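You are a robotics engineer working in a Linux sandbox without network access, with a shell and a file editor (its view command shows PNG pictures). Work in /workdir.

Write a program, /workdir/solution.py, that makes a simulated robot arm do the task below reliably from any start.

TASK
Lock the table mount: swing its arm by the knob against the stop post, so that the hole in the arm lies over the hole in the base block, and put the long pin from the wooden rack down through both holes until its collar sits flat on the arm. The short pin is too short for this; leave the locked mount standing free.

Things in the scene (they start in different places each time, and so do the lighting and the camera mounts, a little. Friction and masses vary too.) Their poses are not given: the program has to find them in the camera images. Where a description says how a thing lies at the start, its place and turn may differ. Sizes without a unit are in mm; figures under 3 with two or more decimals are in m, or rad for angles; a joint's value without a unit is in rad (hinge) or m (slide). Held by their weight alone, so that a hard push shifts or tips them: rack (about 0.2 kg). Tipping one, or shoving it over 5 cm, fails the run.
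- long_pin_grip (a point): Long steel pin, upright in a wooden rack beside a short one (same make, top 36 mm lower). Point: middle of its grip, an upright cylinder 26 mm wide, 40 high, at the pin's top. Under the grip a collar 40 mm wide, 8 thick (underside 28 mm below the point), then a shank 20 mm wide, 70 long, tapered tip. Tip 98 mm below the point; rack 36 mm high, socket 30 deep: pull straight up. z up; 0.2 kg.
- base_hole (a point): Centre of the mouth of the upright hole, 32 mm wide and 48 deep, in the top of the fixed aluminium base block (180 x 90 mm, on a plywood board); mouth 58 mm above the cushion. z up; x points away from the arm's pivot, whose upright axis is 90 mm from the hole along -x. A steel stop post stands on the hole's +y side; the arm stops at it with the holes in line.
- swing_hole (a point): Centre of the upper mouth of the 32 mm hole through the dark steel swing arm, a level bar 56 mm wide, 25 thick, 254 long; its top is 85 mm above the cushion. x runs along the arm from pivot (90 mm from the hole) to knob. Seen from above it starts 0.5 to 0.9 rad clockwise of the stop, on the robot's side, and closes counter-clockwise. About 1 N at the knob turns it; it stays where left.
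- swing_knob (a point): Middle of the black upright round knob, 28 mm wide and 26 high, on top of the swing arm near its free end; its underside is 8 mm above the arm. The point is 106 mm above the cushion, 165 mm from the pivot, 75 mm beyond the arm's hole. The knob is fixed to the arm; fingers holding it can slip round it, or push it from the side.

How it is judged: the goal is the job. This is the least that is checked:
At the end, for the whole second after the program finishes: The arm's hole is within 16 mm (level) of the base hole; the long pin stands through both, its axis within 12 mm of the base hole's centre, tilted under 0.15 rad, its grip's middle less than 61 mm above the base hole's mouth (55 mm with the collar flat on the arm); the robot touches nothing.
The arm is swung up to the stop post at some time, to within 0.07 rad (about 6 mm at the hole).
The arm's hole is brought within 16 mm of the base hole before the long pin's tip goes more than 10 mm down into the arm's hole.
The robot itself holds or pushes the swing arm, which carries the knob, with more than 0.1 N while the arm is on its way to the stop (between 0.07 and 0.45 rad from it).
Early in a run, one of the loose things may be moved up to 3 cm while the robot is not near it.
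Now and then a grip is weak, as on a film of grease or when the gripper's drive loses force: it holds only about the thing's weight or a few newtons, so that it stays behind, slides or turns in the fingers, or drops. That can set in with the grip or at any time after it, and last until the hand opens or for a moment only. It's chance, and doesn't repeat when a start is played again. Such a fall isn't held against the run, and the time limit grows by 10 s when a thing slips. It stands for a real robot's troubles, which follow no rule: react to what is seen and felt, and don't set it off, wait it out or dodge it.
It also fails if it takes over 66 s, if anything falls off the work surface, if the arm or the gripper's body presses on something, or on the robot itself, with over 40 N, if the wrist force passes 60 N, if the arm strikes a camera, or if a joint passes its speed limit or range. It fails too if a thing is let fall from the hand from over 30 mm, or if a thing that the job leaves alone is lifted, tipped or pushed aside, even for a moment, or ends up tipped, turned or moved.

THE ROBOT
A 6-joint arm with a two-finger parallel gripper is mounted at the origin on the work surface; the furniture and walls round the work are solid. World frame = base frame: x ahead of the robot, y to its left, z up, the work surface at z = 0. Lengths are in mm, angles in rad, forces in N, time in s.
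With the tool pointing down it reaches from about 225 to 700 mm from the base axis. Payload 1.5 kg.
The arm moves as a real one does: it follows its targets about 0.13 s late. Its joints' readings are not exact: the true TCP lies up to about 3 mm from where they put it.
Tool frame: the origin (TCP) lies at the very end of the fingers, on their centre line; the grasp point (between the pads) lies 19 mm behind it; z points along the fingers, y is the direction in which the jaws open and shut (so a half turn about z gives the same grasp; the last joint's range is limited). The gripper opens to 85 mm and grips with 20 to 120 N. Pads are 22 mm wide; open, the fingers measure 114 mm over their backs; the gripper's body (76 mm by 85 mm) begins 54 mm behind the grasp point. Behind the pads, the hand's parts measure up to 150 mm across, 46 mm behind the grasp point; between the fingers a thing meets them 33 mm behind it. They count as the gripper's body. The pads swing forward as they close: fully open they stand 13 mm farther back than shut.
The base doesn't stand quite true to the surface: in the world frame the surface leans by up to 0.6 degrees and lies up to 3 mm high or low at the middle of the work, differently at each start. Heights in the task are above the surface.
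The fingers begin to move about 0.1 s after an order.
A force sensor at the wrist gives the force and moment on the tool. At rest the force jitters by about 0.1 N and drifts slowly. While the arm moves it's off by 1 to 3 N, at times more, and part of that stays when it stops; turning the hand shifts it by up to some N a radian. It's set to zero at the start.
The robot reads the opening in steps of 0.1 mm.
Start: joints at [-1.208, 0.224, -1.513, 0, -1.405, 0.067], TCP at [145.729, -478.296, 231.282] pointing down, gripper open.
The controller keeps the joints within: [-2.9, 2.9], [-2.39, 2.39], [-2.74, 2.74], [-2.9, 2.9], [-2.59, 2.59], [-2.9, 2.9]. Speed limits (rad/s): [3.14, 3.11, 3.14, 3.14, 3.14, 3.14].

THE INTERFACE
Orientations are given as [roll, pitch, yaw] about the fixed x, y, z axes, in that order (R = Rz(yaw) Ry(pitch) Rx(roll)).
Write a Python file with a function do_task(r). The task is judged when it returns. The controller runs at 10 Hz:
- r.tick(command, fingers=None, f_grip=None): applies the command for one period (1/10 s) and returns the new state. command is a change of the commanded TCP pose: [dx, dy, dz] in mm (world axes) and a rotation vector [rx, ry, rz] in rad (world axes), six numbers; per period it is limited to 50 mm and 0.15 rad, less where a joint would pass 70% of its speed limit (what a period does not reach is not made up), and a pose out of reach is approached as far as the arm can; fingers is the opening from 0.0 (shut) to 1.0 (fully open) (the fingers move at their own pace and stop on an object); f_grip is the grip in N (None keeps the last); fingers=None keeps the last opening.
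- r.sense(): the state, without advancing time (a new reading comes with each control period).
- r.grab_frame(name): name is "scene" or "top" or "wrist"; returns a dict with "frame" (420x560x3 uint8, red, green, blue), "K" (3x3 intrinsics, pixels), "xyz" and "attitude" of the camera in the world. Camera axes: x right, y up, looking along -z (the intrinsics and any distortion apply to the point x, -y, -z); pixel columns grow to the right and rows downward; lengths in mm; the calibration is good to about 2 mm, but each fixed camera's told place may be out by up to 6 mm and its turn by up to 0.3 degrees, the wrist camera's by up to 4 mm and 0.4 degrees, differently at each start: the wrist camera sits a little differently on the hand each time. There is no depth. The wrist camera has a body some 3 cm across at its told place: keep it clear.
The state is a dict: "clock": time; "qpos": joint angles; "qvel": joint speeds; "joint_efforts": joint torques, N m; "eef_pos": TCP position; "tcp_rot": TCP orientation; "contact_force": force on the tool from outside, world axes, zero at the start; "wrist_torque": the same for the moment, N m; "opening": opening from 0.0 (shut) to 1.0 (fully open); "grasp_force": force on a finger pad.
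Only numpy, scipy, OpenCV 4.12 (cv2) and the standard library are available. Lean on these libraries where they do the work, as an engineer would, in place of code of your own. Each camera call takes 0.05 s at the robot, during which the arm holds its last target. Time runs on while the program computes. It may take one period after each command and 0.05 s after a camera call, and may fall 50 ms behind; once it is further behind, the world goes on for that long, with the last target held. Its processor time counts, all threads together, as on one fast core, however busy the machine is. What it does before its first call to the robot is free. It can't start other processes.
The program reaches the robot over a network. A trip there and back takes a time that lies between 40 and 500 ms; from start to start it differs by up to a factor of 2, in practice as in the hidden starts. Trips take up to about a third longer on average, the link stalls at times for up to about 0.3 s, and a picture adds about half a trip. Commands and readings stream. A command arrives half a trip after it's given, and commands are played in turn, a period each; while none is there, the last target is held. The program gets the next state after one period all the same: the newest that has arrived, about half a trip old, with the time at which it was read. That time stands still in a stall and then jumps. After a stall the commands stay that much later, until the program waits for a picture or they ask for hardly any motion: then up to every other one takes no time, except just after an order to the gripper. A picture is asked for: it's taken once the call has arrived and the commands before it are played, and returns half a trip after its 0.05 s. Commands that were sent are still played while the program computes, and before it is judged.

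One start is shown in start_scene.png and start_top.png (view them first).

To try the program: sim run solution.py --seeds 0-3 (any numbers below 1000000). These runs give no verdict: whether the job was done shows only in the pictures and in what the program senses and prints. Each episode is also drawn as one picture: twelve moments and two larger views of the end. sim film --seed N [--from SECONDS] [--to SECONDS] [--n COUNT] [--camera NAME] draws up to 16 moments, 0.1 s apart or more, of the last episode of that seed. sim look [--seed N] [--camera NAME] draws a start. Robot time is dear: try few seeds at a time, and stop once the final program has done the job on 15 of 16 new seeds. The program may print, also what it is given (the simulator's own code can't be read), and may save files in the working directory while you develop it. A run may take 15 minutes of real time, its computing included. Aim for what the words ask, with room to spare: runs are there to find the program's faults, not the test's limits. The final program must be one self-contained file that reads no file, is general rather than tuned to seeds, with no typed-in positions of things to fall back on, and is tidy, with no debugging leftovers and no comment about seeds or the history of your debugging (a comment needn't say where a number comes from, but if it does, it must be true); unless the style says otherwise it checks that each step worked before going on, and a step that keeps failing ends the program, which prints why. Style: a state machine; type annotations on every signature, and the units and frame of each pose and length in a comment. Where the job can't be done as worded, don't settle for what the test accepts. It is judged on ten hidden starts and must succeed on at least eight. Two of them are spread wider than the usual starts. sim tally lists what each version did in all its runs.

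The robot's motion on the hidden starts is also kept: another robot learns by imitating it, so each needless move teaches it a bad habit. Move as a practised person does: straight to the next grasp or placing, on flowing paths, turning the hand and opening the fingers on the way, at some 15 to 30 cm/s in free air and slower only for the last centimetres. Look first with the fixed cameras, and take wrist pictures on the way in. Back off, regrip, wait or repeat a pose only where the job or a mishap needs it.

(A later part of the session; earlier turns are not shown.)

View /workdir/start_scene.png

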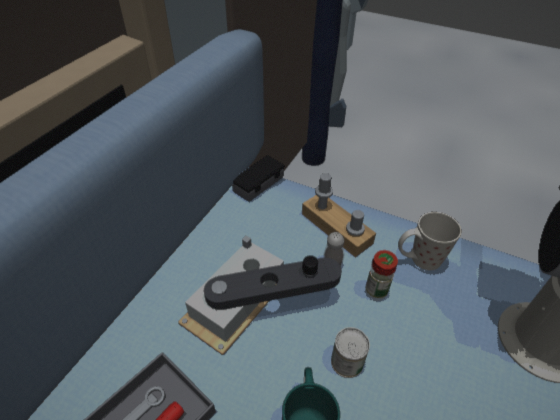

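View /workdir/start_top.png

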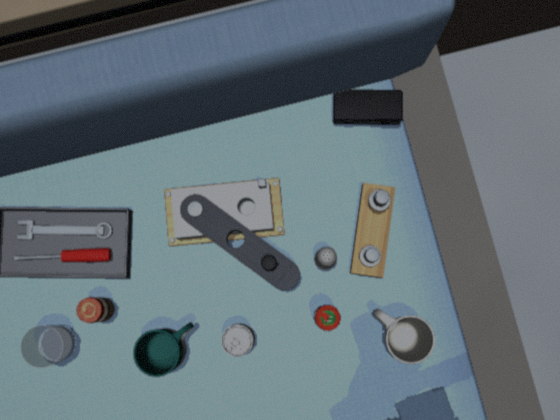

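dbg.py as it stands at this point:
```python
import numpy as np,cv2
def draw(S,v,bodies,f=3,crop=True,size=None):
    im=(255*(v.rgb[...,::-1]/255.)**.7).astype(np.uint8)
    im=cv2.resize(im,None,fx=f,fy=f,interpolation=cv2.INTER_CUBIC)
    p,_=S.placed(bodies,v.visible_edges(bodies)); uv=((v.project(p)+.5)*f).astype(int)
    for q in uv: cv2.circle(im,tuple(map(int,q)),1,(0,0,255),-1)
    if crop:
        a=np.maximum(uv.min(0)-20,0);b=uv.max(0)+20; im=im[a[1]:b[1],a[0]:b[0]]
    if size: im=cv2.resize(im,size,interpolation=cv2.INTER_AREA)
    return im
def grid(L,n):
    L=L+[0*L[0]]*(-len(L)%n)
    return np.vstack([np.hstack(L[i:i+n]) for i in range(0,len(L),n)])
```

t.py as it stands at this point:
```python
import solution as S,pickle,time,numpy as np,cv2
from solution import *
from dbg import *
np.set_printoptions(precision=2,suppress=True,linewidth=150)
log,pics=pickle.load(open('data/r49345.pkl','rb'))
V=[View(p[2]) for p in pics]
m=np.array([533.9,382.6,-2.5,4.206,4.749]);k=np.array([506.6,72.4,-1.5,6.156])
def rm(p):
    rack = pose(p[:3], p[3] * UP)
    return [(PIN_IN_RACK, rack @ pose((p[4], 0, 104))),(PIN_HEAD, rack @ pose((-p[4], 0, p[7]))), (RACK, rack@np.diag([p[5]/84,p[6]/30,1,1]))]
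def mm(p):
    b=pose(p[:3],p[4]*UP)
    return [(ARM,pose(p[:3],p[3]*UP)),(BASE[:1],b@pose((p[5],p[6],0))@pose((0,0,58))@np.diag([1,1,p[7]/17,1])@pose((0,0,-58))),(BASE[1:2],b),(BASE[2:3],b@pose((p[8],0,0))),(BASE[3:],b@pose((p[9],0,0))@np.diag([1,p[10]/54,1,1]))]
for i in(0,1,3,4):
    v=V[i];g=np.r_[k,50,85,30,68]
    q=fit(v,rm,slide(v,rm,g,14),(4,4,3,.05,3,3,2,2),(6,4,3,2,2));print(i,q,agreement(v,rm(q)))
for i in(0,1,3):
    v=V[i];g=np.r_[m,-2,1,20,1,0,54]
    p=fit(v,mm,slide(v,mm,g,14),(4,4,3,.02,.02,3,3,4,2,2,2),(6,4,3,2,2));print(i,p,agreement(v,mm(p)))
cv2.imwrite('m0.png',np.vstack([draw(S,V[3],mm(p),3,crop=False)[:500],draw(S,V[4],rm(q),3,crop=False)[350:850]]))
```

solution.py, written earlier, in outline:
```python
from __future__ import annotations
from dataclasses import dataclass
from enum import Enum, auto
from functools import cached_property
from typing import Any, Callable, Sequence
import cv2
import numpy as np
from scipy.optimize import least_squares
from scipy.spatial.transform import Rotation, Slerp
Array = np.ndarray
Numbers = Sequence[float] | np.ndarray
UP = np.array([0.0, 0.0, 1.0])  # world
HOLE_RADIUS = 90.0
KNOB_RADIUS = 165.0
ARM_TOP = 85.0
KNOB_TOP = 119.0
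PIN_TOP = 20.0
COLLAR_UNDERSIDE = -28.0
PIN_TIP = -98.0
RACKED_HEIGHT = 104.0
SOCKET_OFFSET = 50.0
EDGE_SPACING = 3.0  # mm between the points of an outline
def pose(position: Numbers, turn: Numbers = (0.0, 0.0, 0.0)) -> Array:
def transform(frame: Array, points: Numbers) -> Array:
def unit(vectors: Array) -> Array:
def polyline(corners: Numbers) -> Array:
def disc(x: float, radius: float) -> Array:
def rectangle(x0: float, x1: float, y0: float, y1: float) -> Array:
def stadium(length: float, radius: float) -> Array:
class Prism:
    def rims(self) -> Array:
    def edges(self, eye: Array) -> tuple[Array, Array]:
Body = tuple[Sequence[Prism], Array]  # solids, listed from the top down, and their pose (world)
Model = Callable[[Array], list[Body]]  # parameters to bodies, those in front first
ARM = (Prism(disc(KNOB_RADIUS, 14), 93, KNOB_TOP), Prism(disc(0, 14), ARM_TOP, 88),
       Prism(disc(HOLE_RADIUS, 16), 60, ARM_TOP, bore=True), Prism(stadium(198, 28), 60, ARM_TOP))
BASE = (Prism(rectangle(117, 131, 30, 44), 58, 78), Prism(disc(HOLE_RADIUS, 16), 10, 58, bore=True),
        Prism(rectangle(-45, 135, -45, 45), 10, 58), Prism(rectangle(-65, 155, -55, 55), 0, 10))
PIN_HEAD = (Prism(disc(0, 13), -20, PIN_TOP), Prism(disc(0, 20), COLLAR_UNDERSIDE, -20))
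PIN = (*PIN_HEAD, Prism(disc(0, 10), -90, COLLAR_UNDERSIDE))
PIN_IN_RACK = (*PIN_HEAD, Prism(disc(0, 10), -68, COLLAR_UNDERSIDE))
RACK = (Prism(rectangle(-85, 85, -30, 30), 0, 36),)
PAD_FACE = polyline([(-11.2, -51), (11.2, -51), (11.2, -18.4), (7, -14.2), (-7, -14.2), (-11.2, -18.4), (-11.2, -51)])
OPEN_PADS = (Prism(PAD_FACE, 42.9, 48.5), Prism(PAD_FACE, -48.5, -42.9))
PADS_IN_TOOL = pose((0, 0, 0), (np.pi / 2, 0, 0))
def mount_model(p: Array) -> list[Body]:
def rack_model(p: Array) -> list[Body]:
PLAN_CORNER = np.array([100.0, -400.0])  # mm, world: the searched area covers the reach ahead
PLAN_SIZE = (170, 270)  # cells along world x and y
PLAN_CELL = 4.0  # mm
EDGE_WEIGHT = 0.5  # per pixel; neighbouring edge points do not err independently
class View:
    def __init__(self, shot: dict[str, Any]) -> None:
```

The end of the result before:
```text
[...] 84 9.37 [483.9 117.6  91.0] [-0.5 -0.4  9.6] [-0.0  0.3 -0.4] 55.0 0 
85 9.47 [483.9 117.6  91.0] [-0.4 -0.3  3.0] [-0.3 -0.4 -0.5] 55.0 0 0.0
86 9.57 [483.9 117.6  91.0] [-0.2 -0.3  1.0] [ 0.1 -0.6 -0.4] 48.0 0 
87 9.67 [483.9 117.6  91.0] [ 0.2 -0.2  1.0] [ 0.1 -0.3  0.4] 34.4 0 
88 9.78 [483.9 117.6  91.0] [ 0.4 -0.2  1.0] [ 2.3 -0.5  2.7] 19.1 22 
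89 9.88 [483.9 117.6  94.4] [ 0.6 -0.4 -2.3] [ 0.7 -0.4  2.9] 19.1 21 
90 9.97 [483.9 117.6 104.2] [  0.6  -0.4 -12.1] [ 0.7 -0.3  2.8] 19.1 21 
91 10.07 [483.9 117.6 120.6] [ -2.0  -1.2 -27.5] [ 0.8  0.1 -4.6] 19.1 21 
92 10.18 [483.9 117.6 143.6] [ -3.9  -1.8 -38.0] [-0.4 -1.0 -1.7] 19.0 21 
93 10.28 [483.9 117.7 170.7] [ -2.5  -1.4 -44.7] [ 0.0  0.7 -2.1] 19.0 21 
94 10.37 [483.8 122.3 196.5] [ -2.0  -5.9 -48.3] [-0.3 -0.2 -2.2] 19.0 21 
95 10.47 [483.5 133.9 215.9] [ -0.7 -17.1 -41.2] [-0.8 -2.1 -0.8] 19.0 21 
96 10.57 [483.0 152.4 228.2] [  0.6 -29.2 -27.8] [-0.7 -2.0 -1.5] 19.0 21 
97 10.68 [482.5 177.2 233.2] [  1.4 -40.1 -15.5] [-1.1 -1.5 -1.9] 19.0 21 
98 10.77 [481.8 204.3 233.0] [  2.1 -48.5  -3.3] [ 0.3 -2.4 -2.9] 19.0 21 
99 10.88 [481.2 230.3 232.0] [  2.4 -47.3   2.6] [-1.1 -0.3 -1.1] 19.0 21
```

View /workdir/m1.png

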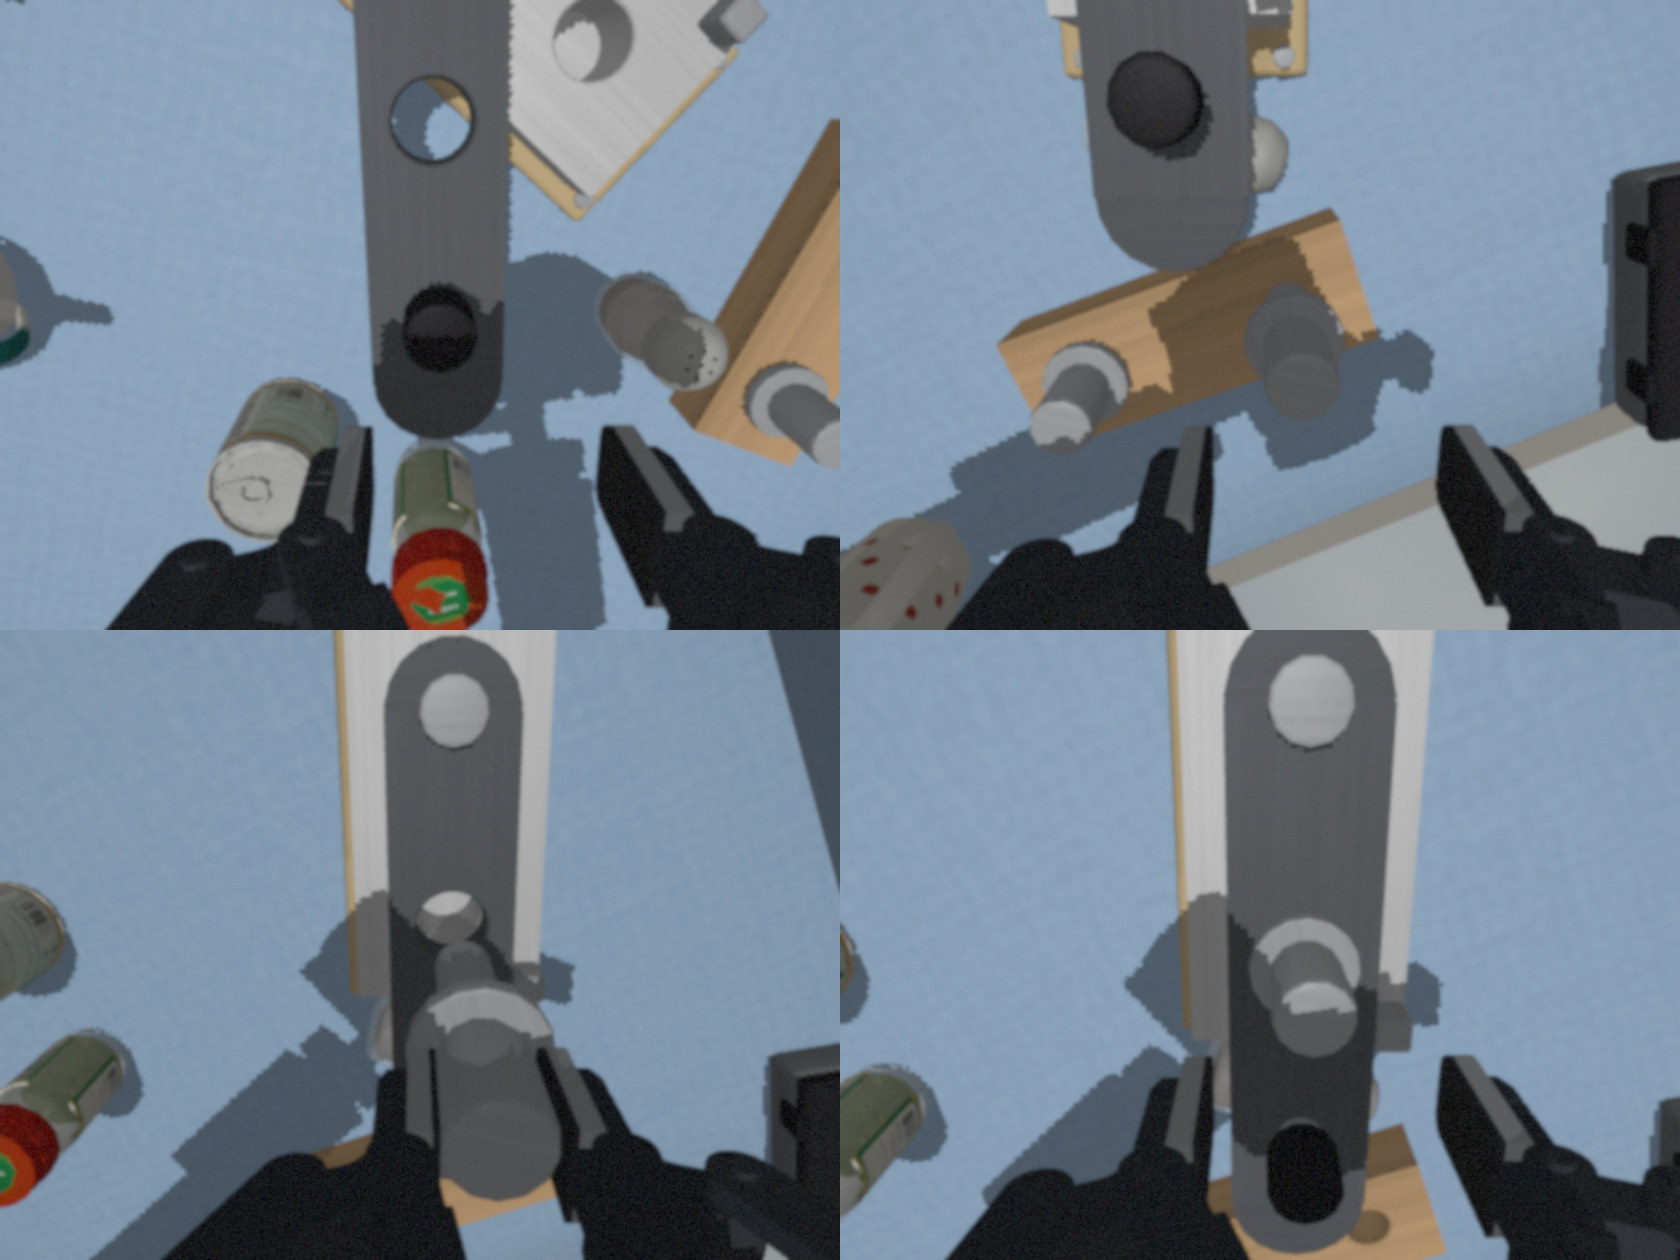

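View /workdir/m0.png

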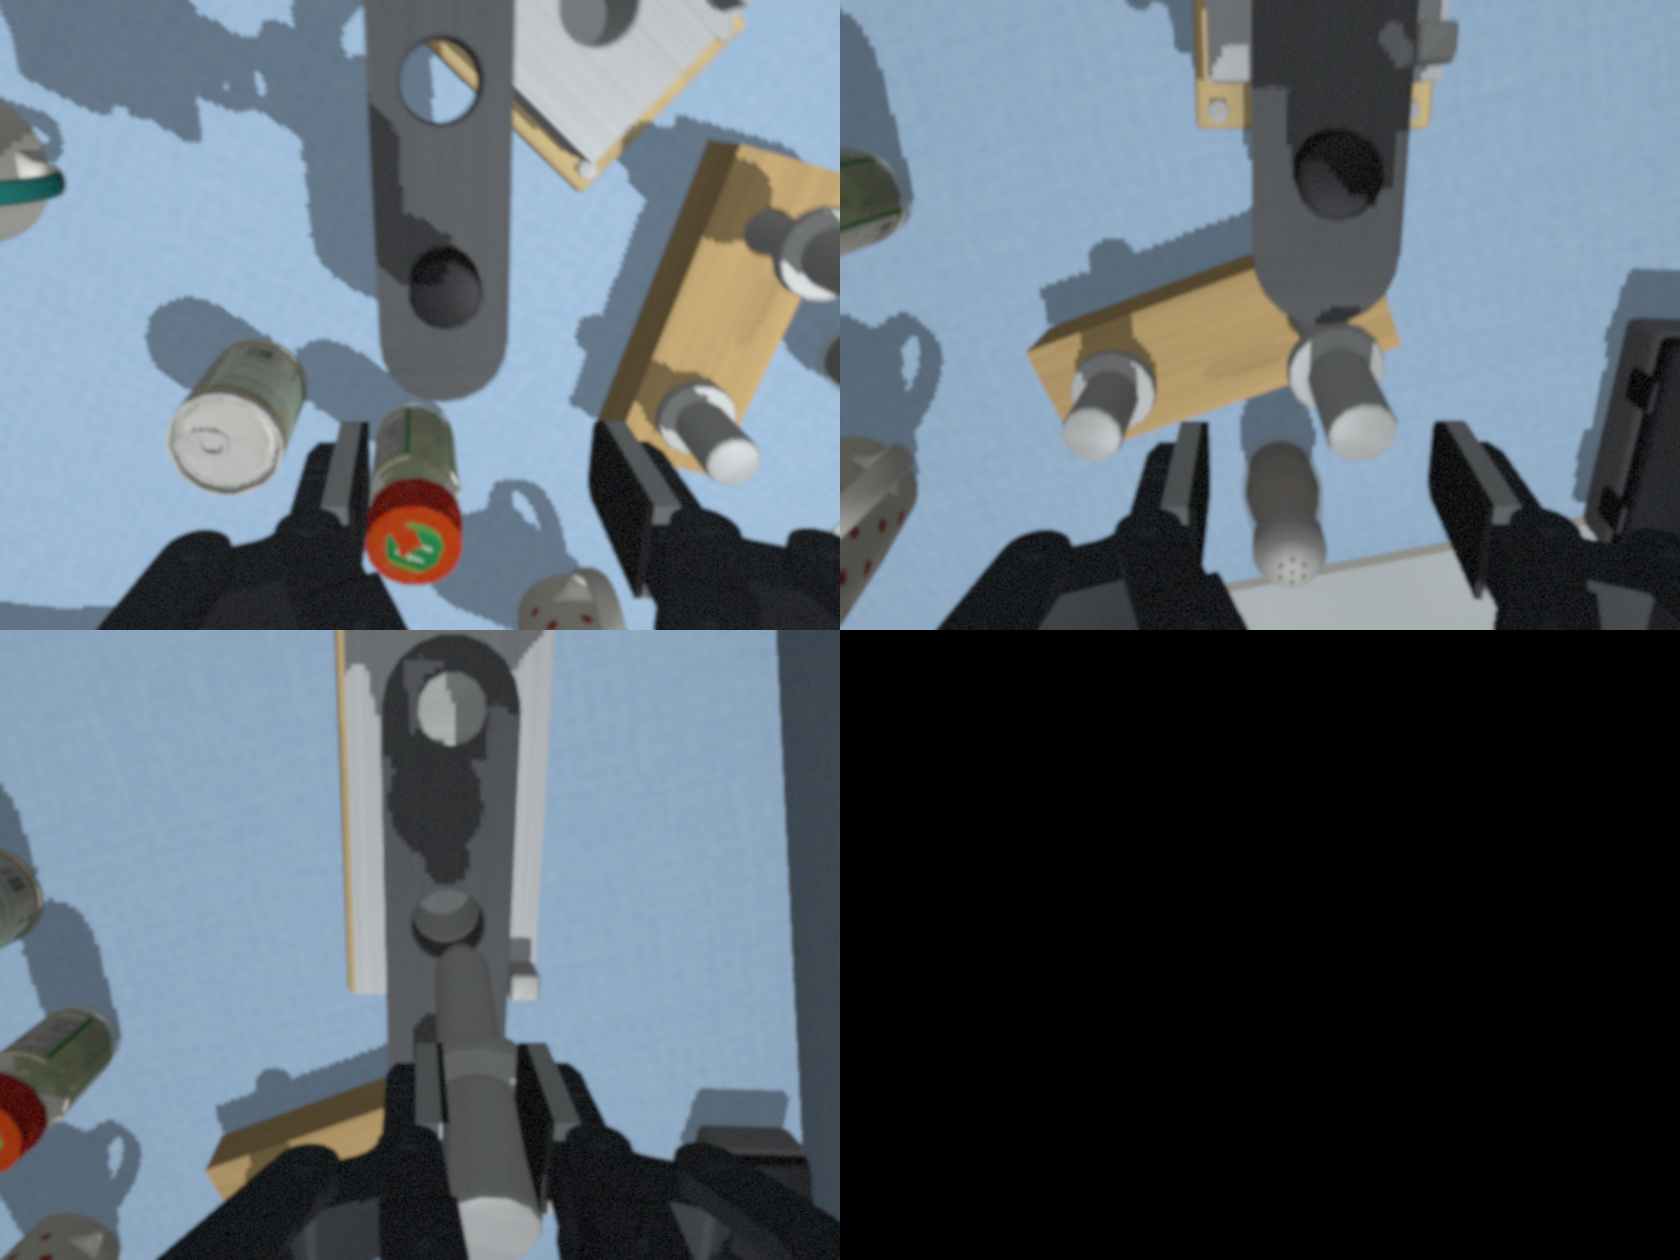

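```bash
cd /workdir; for s in $(seq 40 199); do f=$(sim look --seed $s --camera top | sed 's/picture: //'); mv $f looks/top_$s.png; done
cat > t.py <<'E'
import solution as S,pickle,time,numpy as np,cv2
from solution import *
from dbg import *
np.set_printoptions(precision=2,suppress=True,linewidth=150)
d=pickle.load(open(f'data/p1.pkl','rb'));c=d['top'];o=[];R=[]
for s in range(200):
  top=S.View(dict(c,frame=cv2.imread(f'looks/top_{s}.png')[...,::-1]))
  m=S.find_mount(top);k=S.find_rack(top,top)
  a=np.linspace(m[3],m[4],60);E=m[:2]+198*np.c_[np.cos(a),np.sin(a)]
  cl=[np.linalg.norm(E-b[1][:2,3],axis=1).min()-28-r for b,r in zip(rack_model(k),(20,13))]
  R.append([s,*cl,agreement(top,mount_model(m))[0],agreement(top,rack_model(k))[0],m[4]-m[3],m[4],*m[:2],*k[:2]])
  im=draw(S,top,S.mount_model(m)+S.rack_model(k),2,crop=False)
  uv=top.project(np.stack([m[0]+226*np.cos(a),m[1]+226*np.sin(a),0*a+65],1))
  cv2.polylines(im,[np.int32(uv*2)],False,(0,255,255),2);u,v=np.int32(uv[30]*2);im=im[v-140:v+140,u-160:u+120].copy();cv2.putText(im,str(s),(5,30),0,1,(0,0,0),2)
  o.append(cv2.resize(im,(140,140),interpolation=cv2.INTER_AREA))
R=np.array(R);print(R[R[:,1:3].min(1)<0][:,:3]);print(R.min(0),R.max(0),sep='\n')
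cv2.imwrite('m1.png',grid(o[40:],14))
A=[];b=[]
for f in(49345,32258,36042):
  for _,_,s in pickle.load(open(f'data/r{f}.pkl','rb'))[0]:
    q=s['qpos'];p=s['eef_pos'];t=q[1]-q[2]
    A+=[[np.sin(q[1]),np.sin(t),np.cos(t),1,0],[np.cos(q[1]),np.cos(t),-np.sin(t),0,1]];b+=[np.hypot(*p[:2]),p[2]]
print(np.linalg.lstsq(A,b,rcond=None)[:2])
E
python3 t.py
```

View /workdir/m1.png

```text
[[  2.    45.85  -5.57]
 [  5.    -2.55  59.08]
 [ 12.   -15.57  54.32]
 [ 21.    -2.77  16.29]
 [ 25.   -14.76  48.27]
 [ 30.   -20.04  49.39]
 [ 46.   -12.36  -4.42]
 [ 48.    -4.    38.47]
 [ 71.    -2.12  70.02]
 [ 78.   -19.78  28.  ]
 [ 88.   -25.55   9.82]
 [ 90.   -11.58  21.75]
 [111.   -15.99  39.53]
 [117.    -1.02  37.83]
 [119.    -4.45  51.97]
 [125.    43.88  -0.92]
 [133.    -7.68  77.16]
 [138.   -16.71  33.43]
 [145.    18.91  -4.13]
 [156.   -12.73  43.96]
 [161.   -15.96  34.52]
 [178.    -6.32  37.5 ]
 [182.    -2.02  85.5 ]
 [188.   -23.17  25.75]
 [194.   -10.41  80.04]]
[  0.   -25.55  -5.57   0.18   0.49   0.49   1.76 343.52 224.24 381.29 -26.81]
[199.   300.23 353.9    0.72   0.7    0.93   4.91 582.72 431.71 567.42 181.37]
(array([355.57, 426.04,   1.24,   1.56, -43.77]), array([423.13]))
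```

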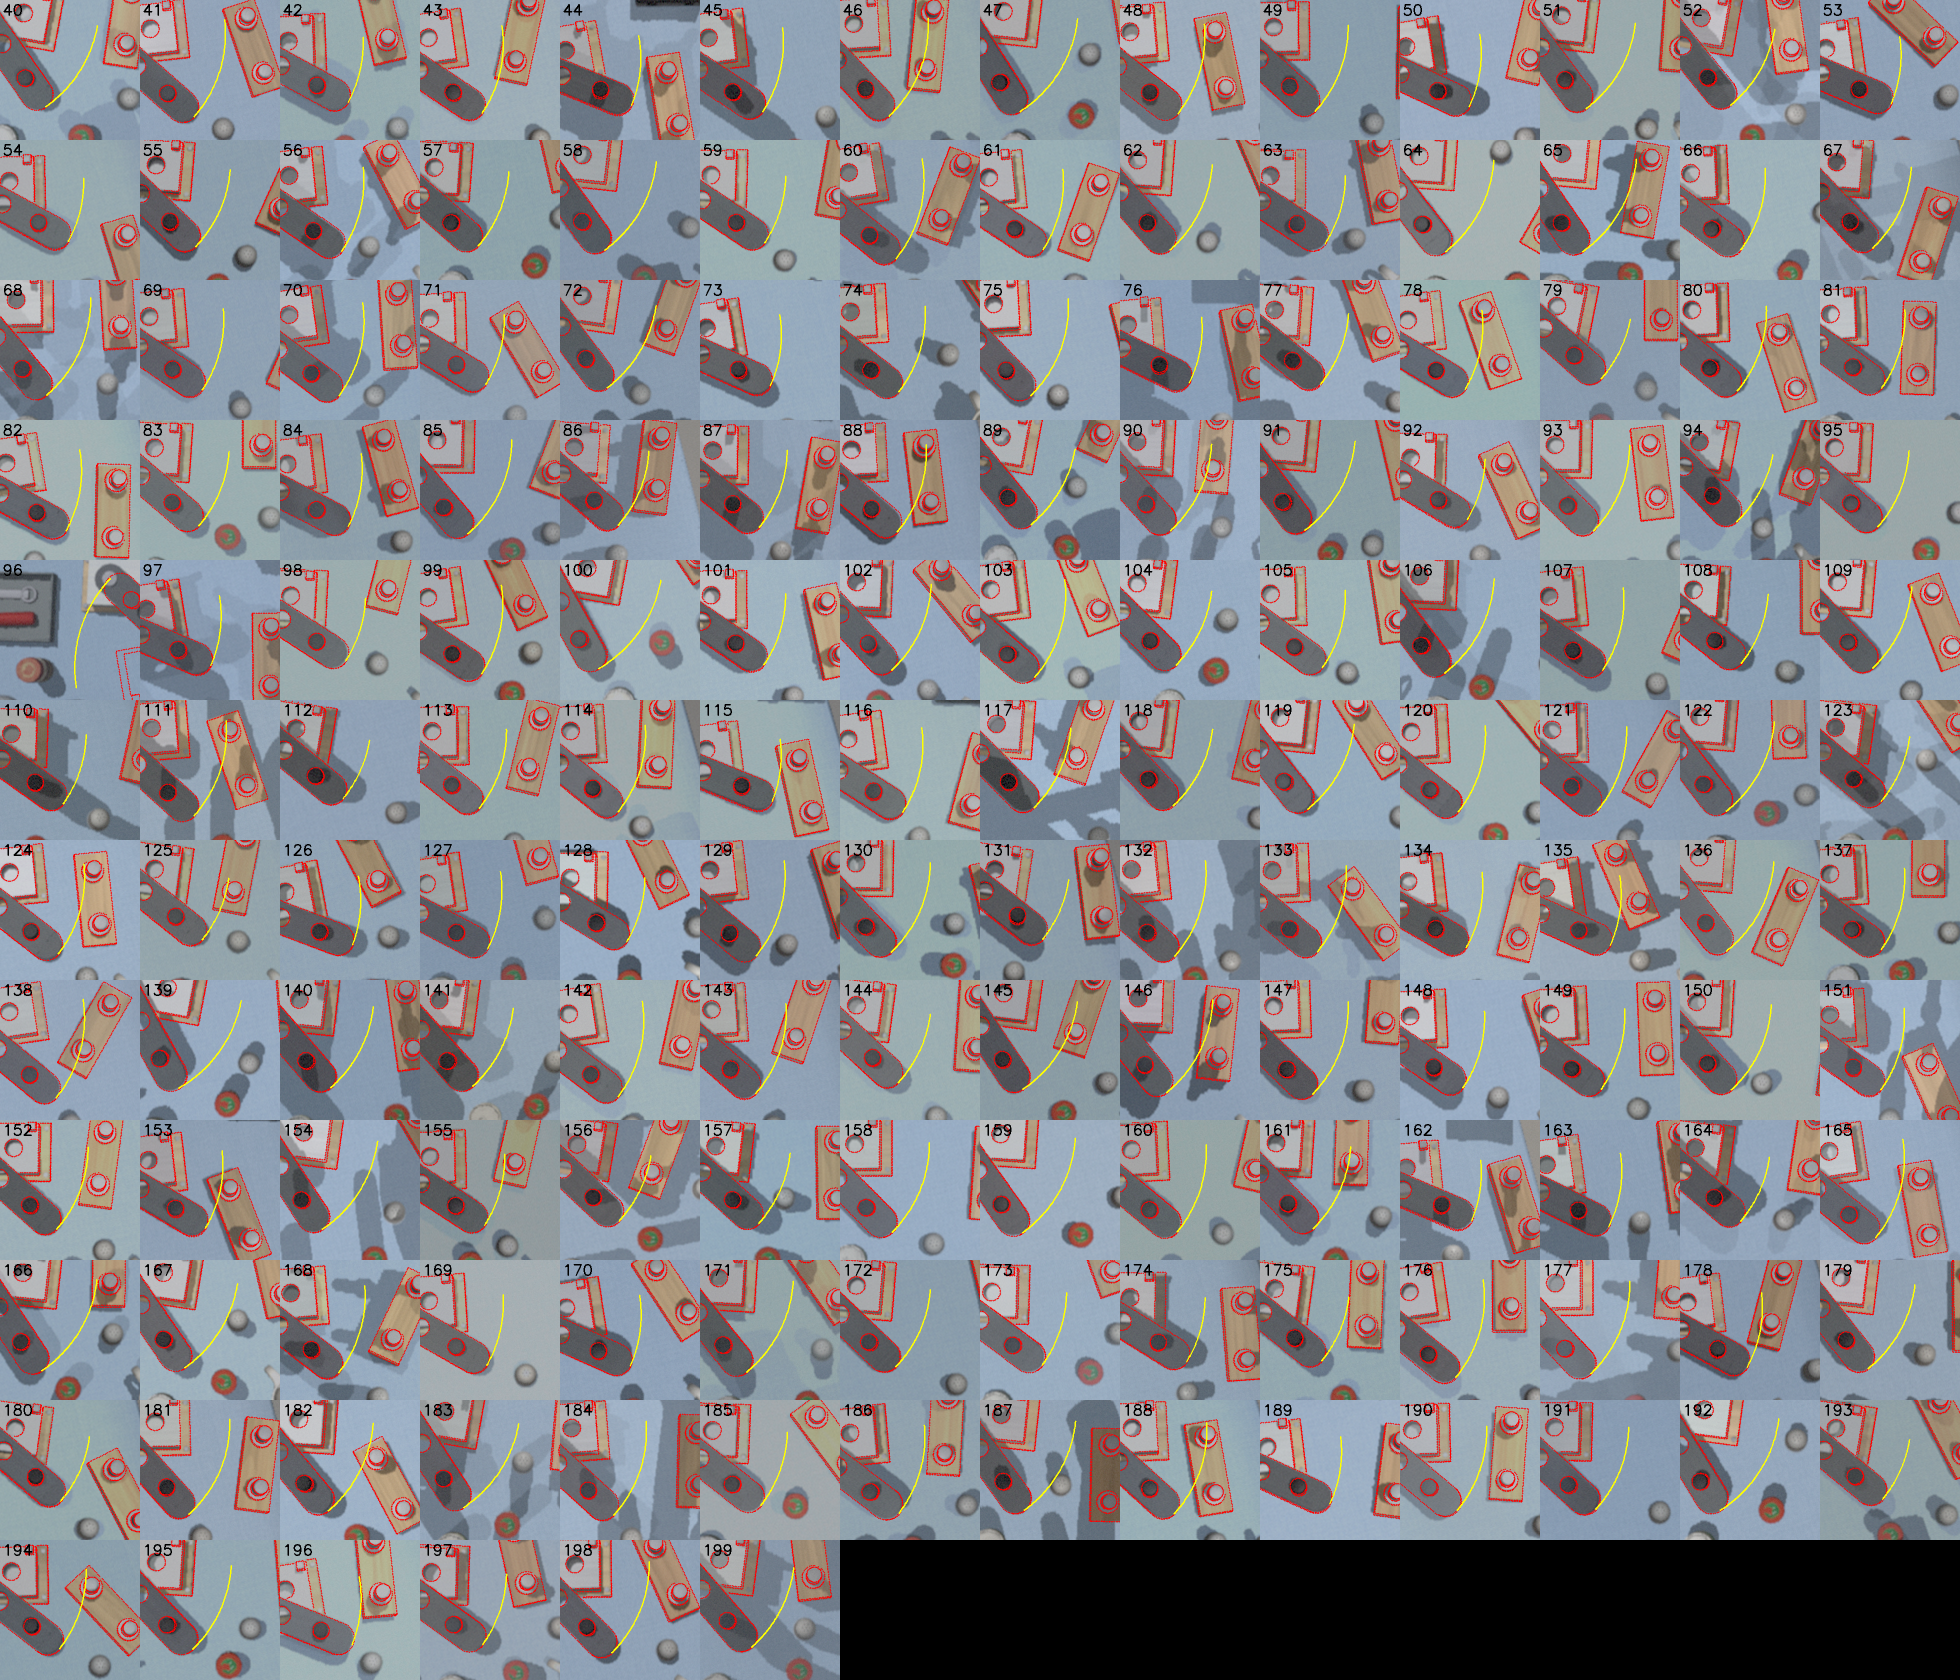

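```bash
cd /workdir; python3 -c "
import cv2
from dbg import *
o=[]
for s in (12,25,30,46,78,88,90,111,138,156,161,188,194,133,178,96):
  im=cv2.resize(cv2.imread(f'looks/top_{s}.png')[90:330,170:450],None,fx=1.6,fy=1.6);cv2.putText(im,str(s),(5,30),0,1,(0,255,255),2);o.append(im)
cv2.imwrite('m1.png',grid(o,4))"
```

View /workdir/m1.png

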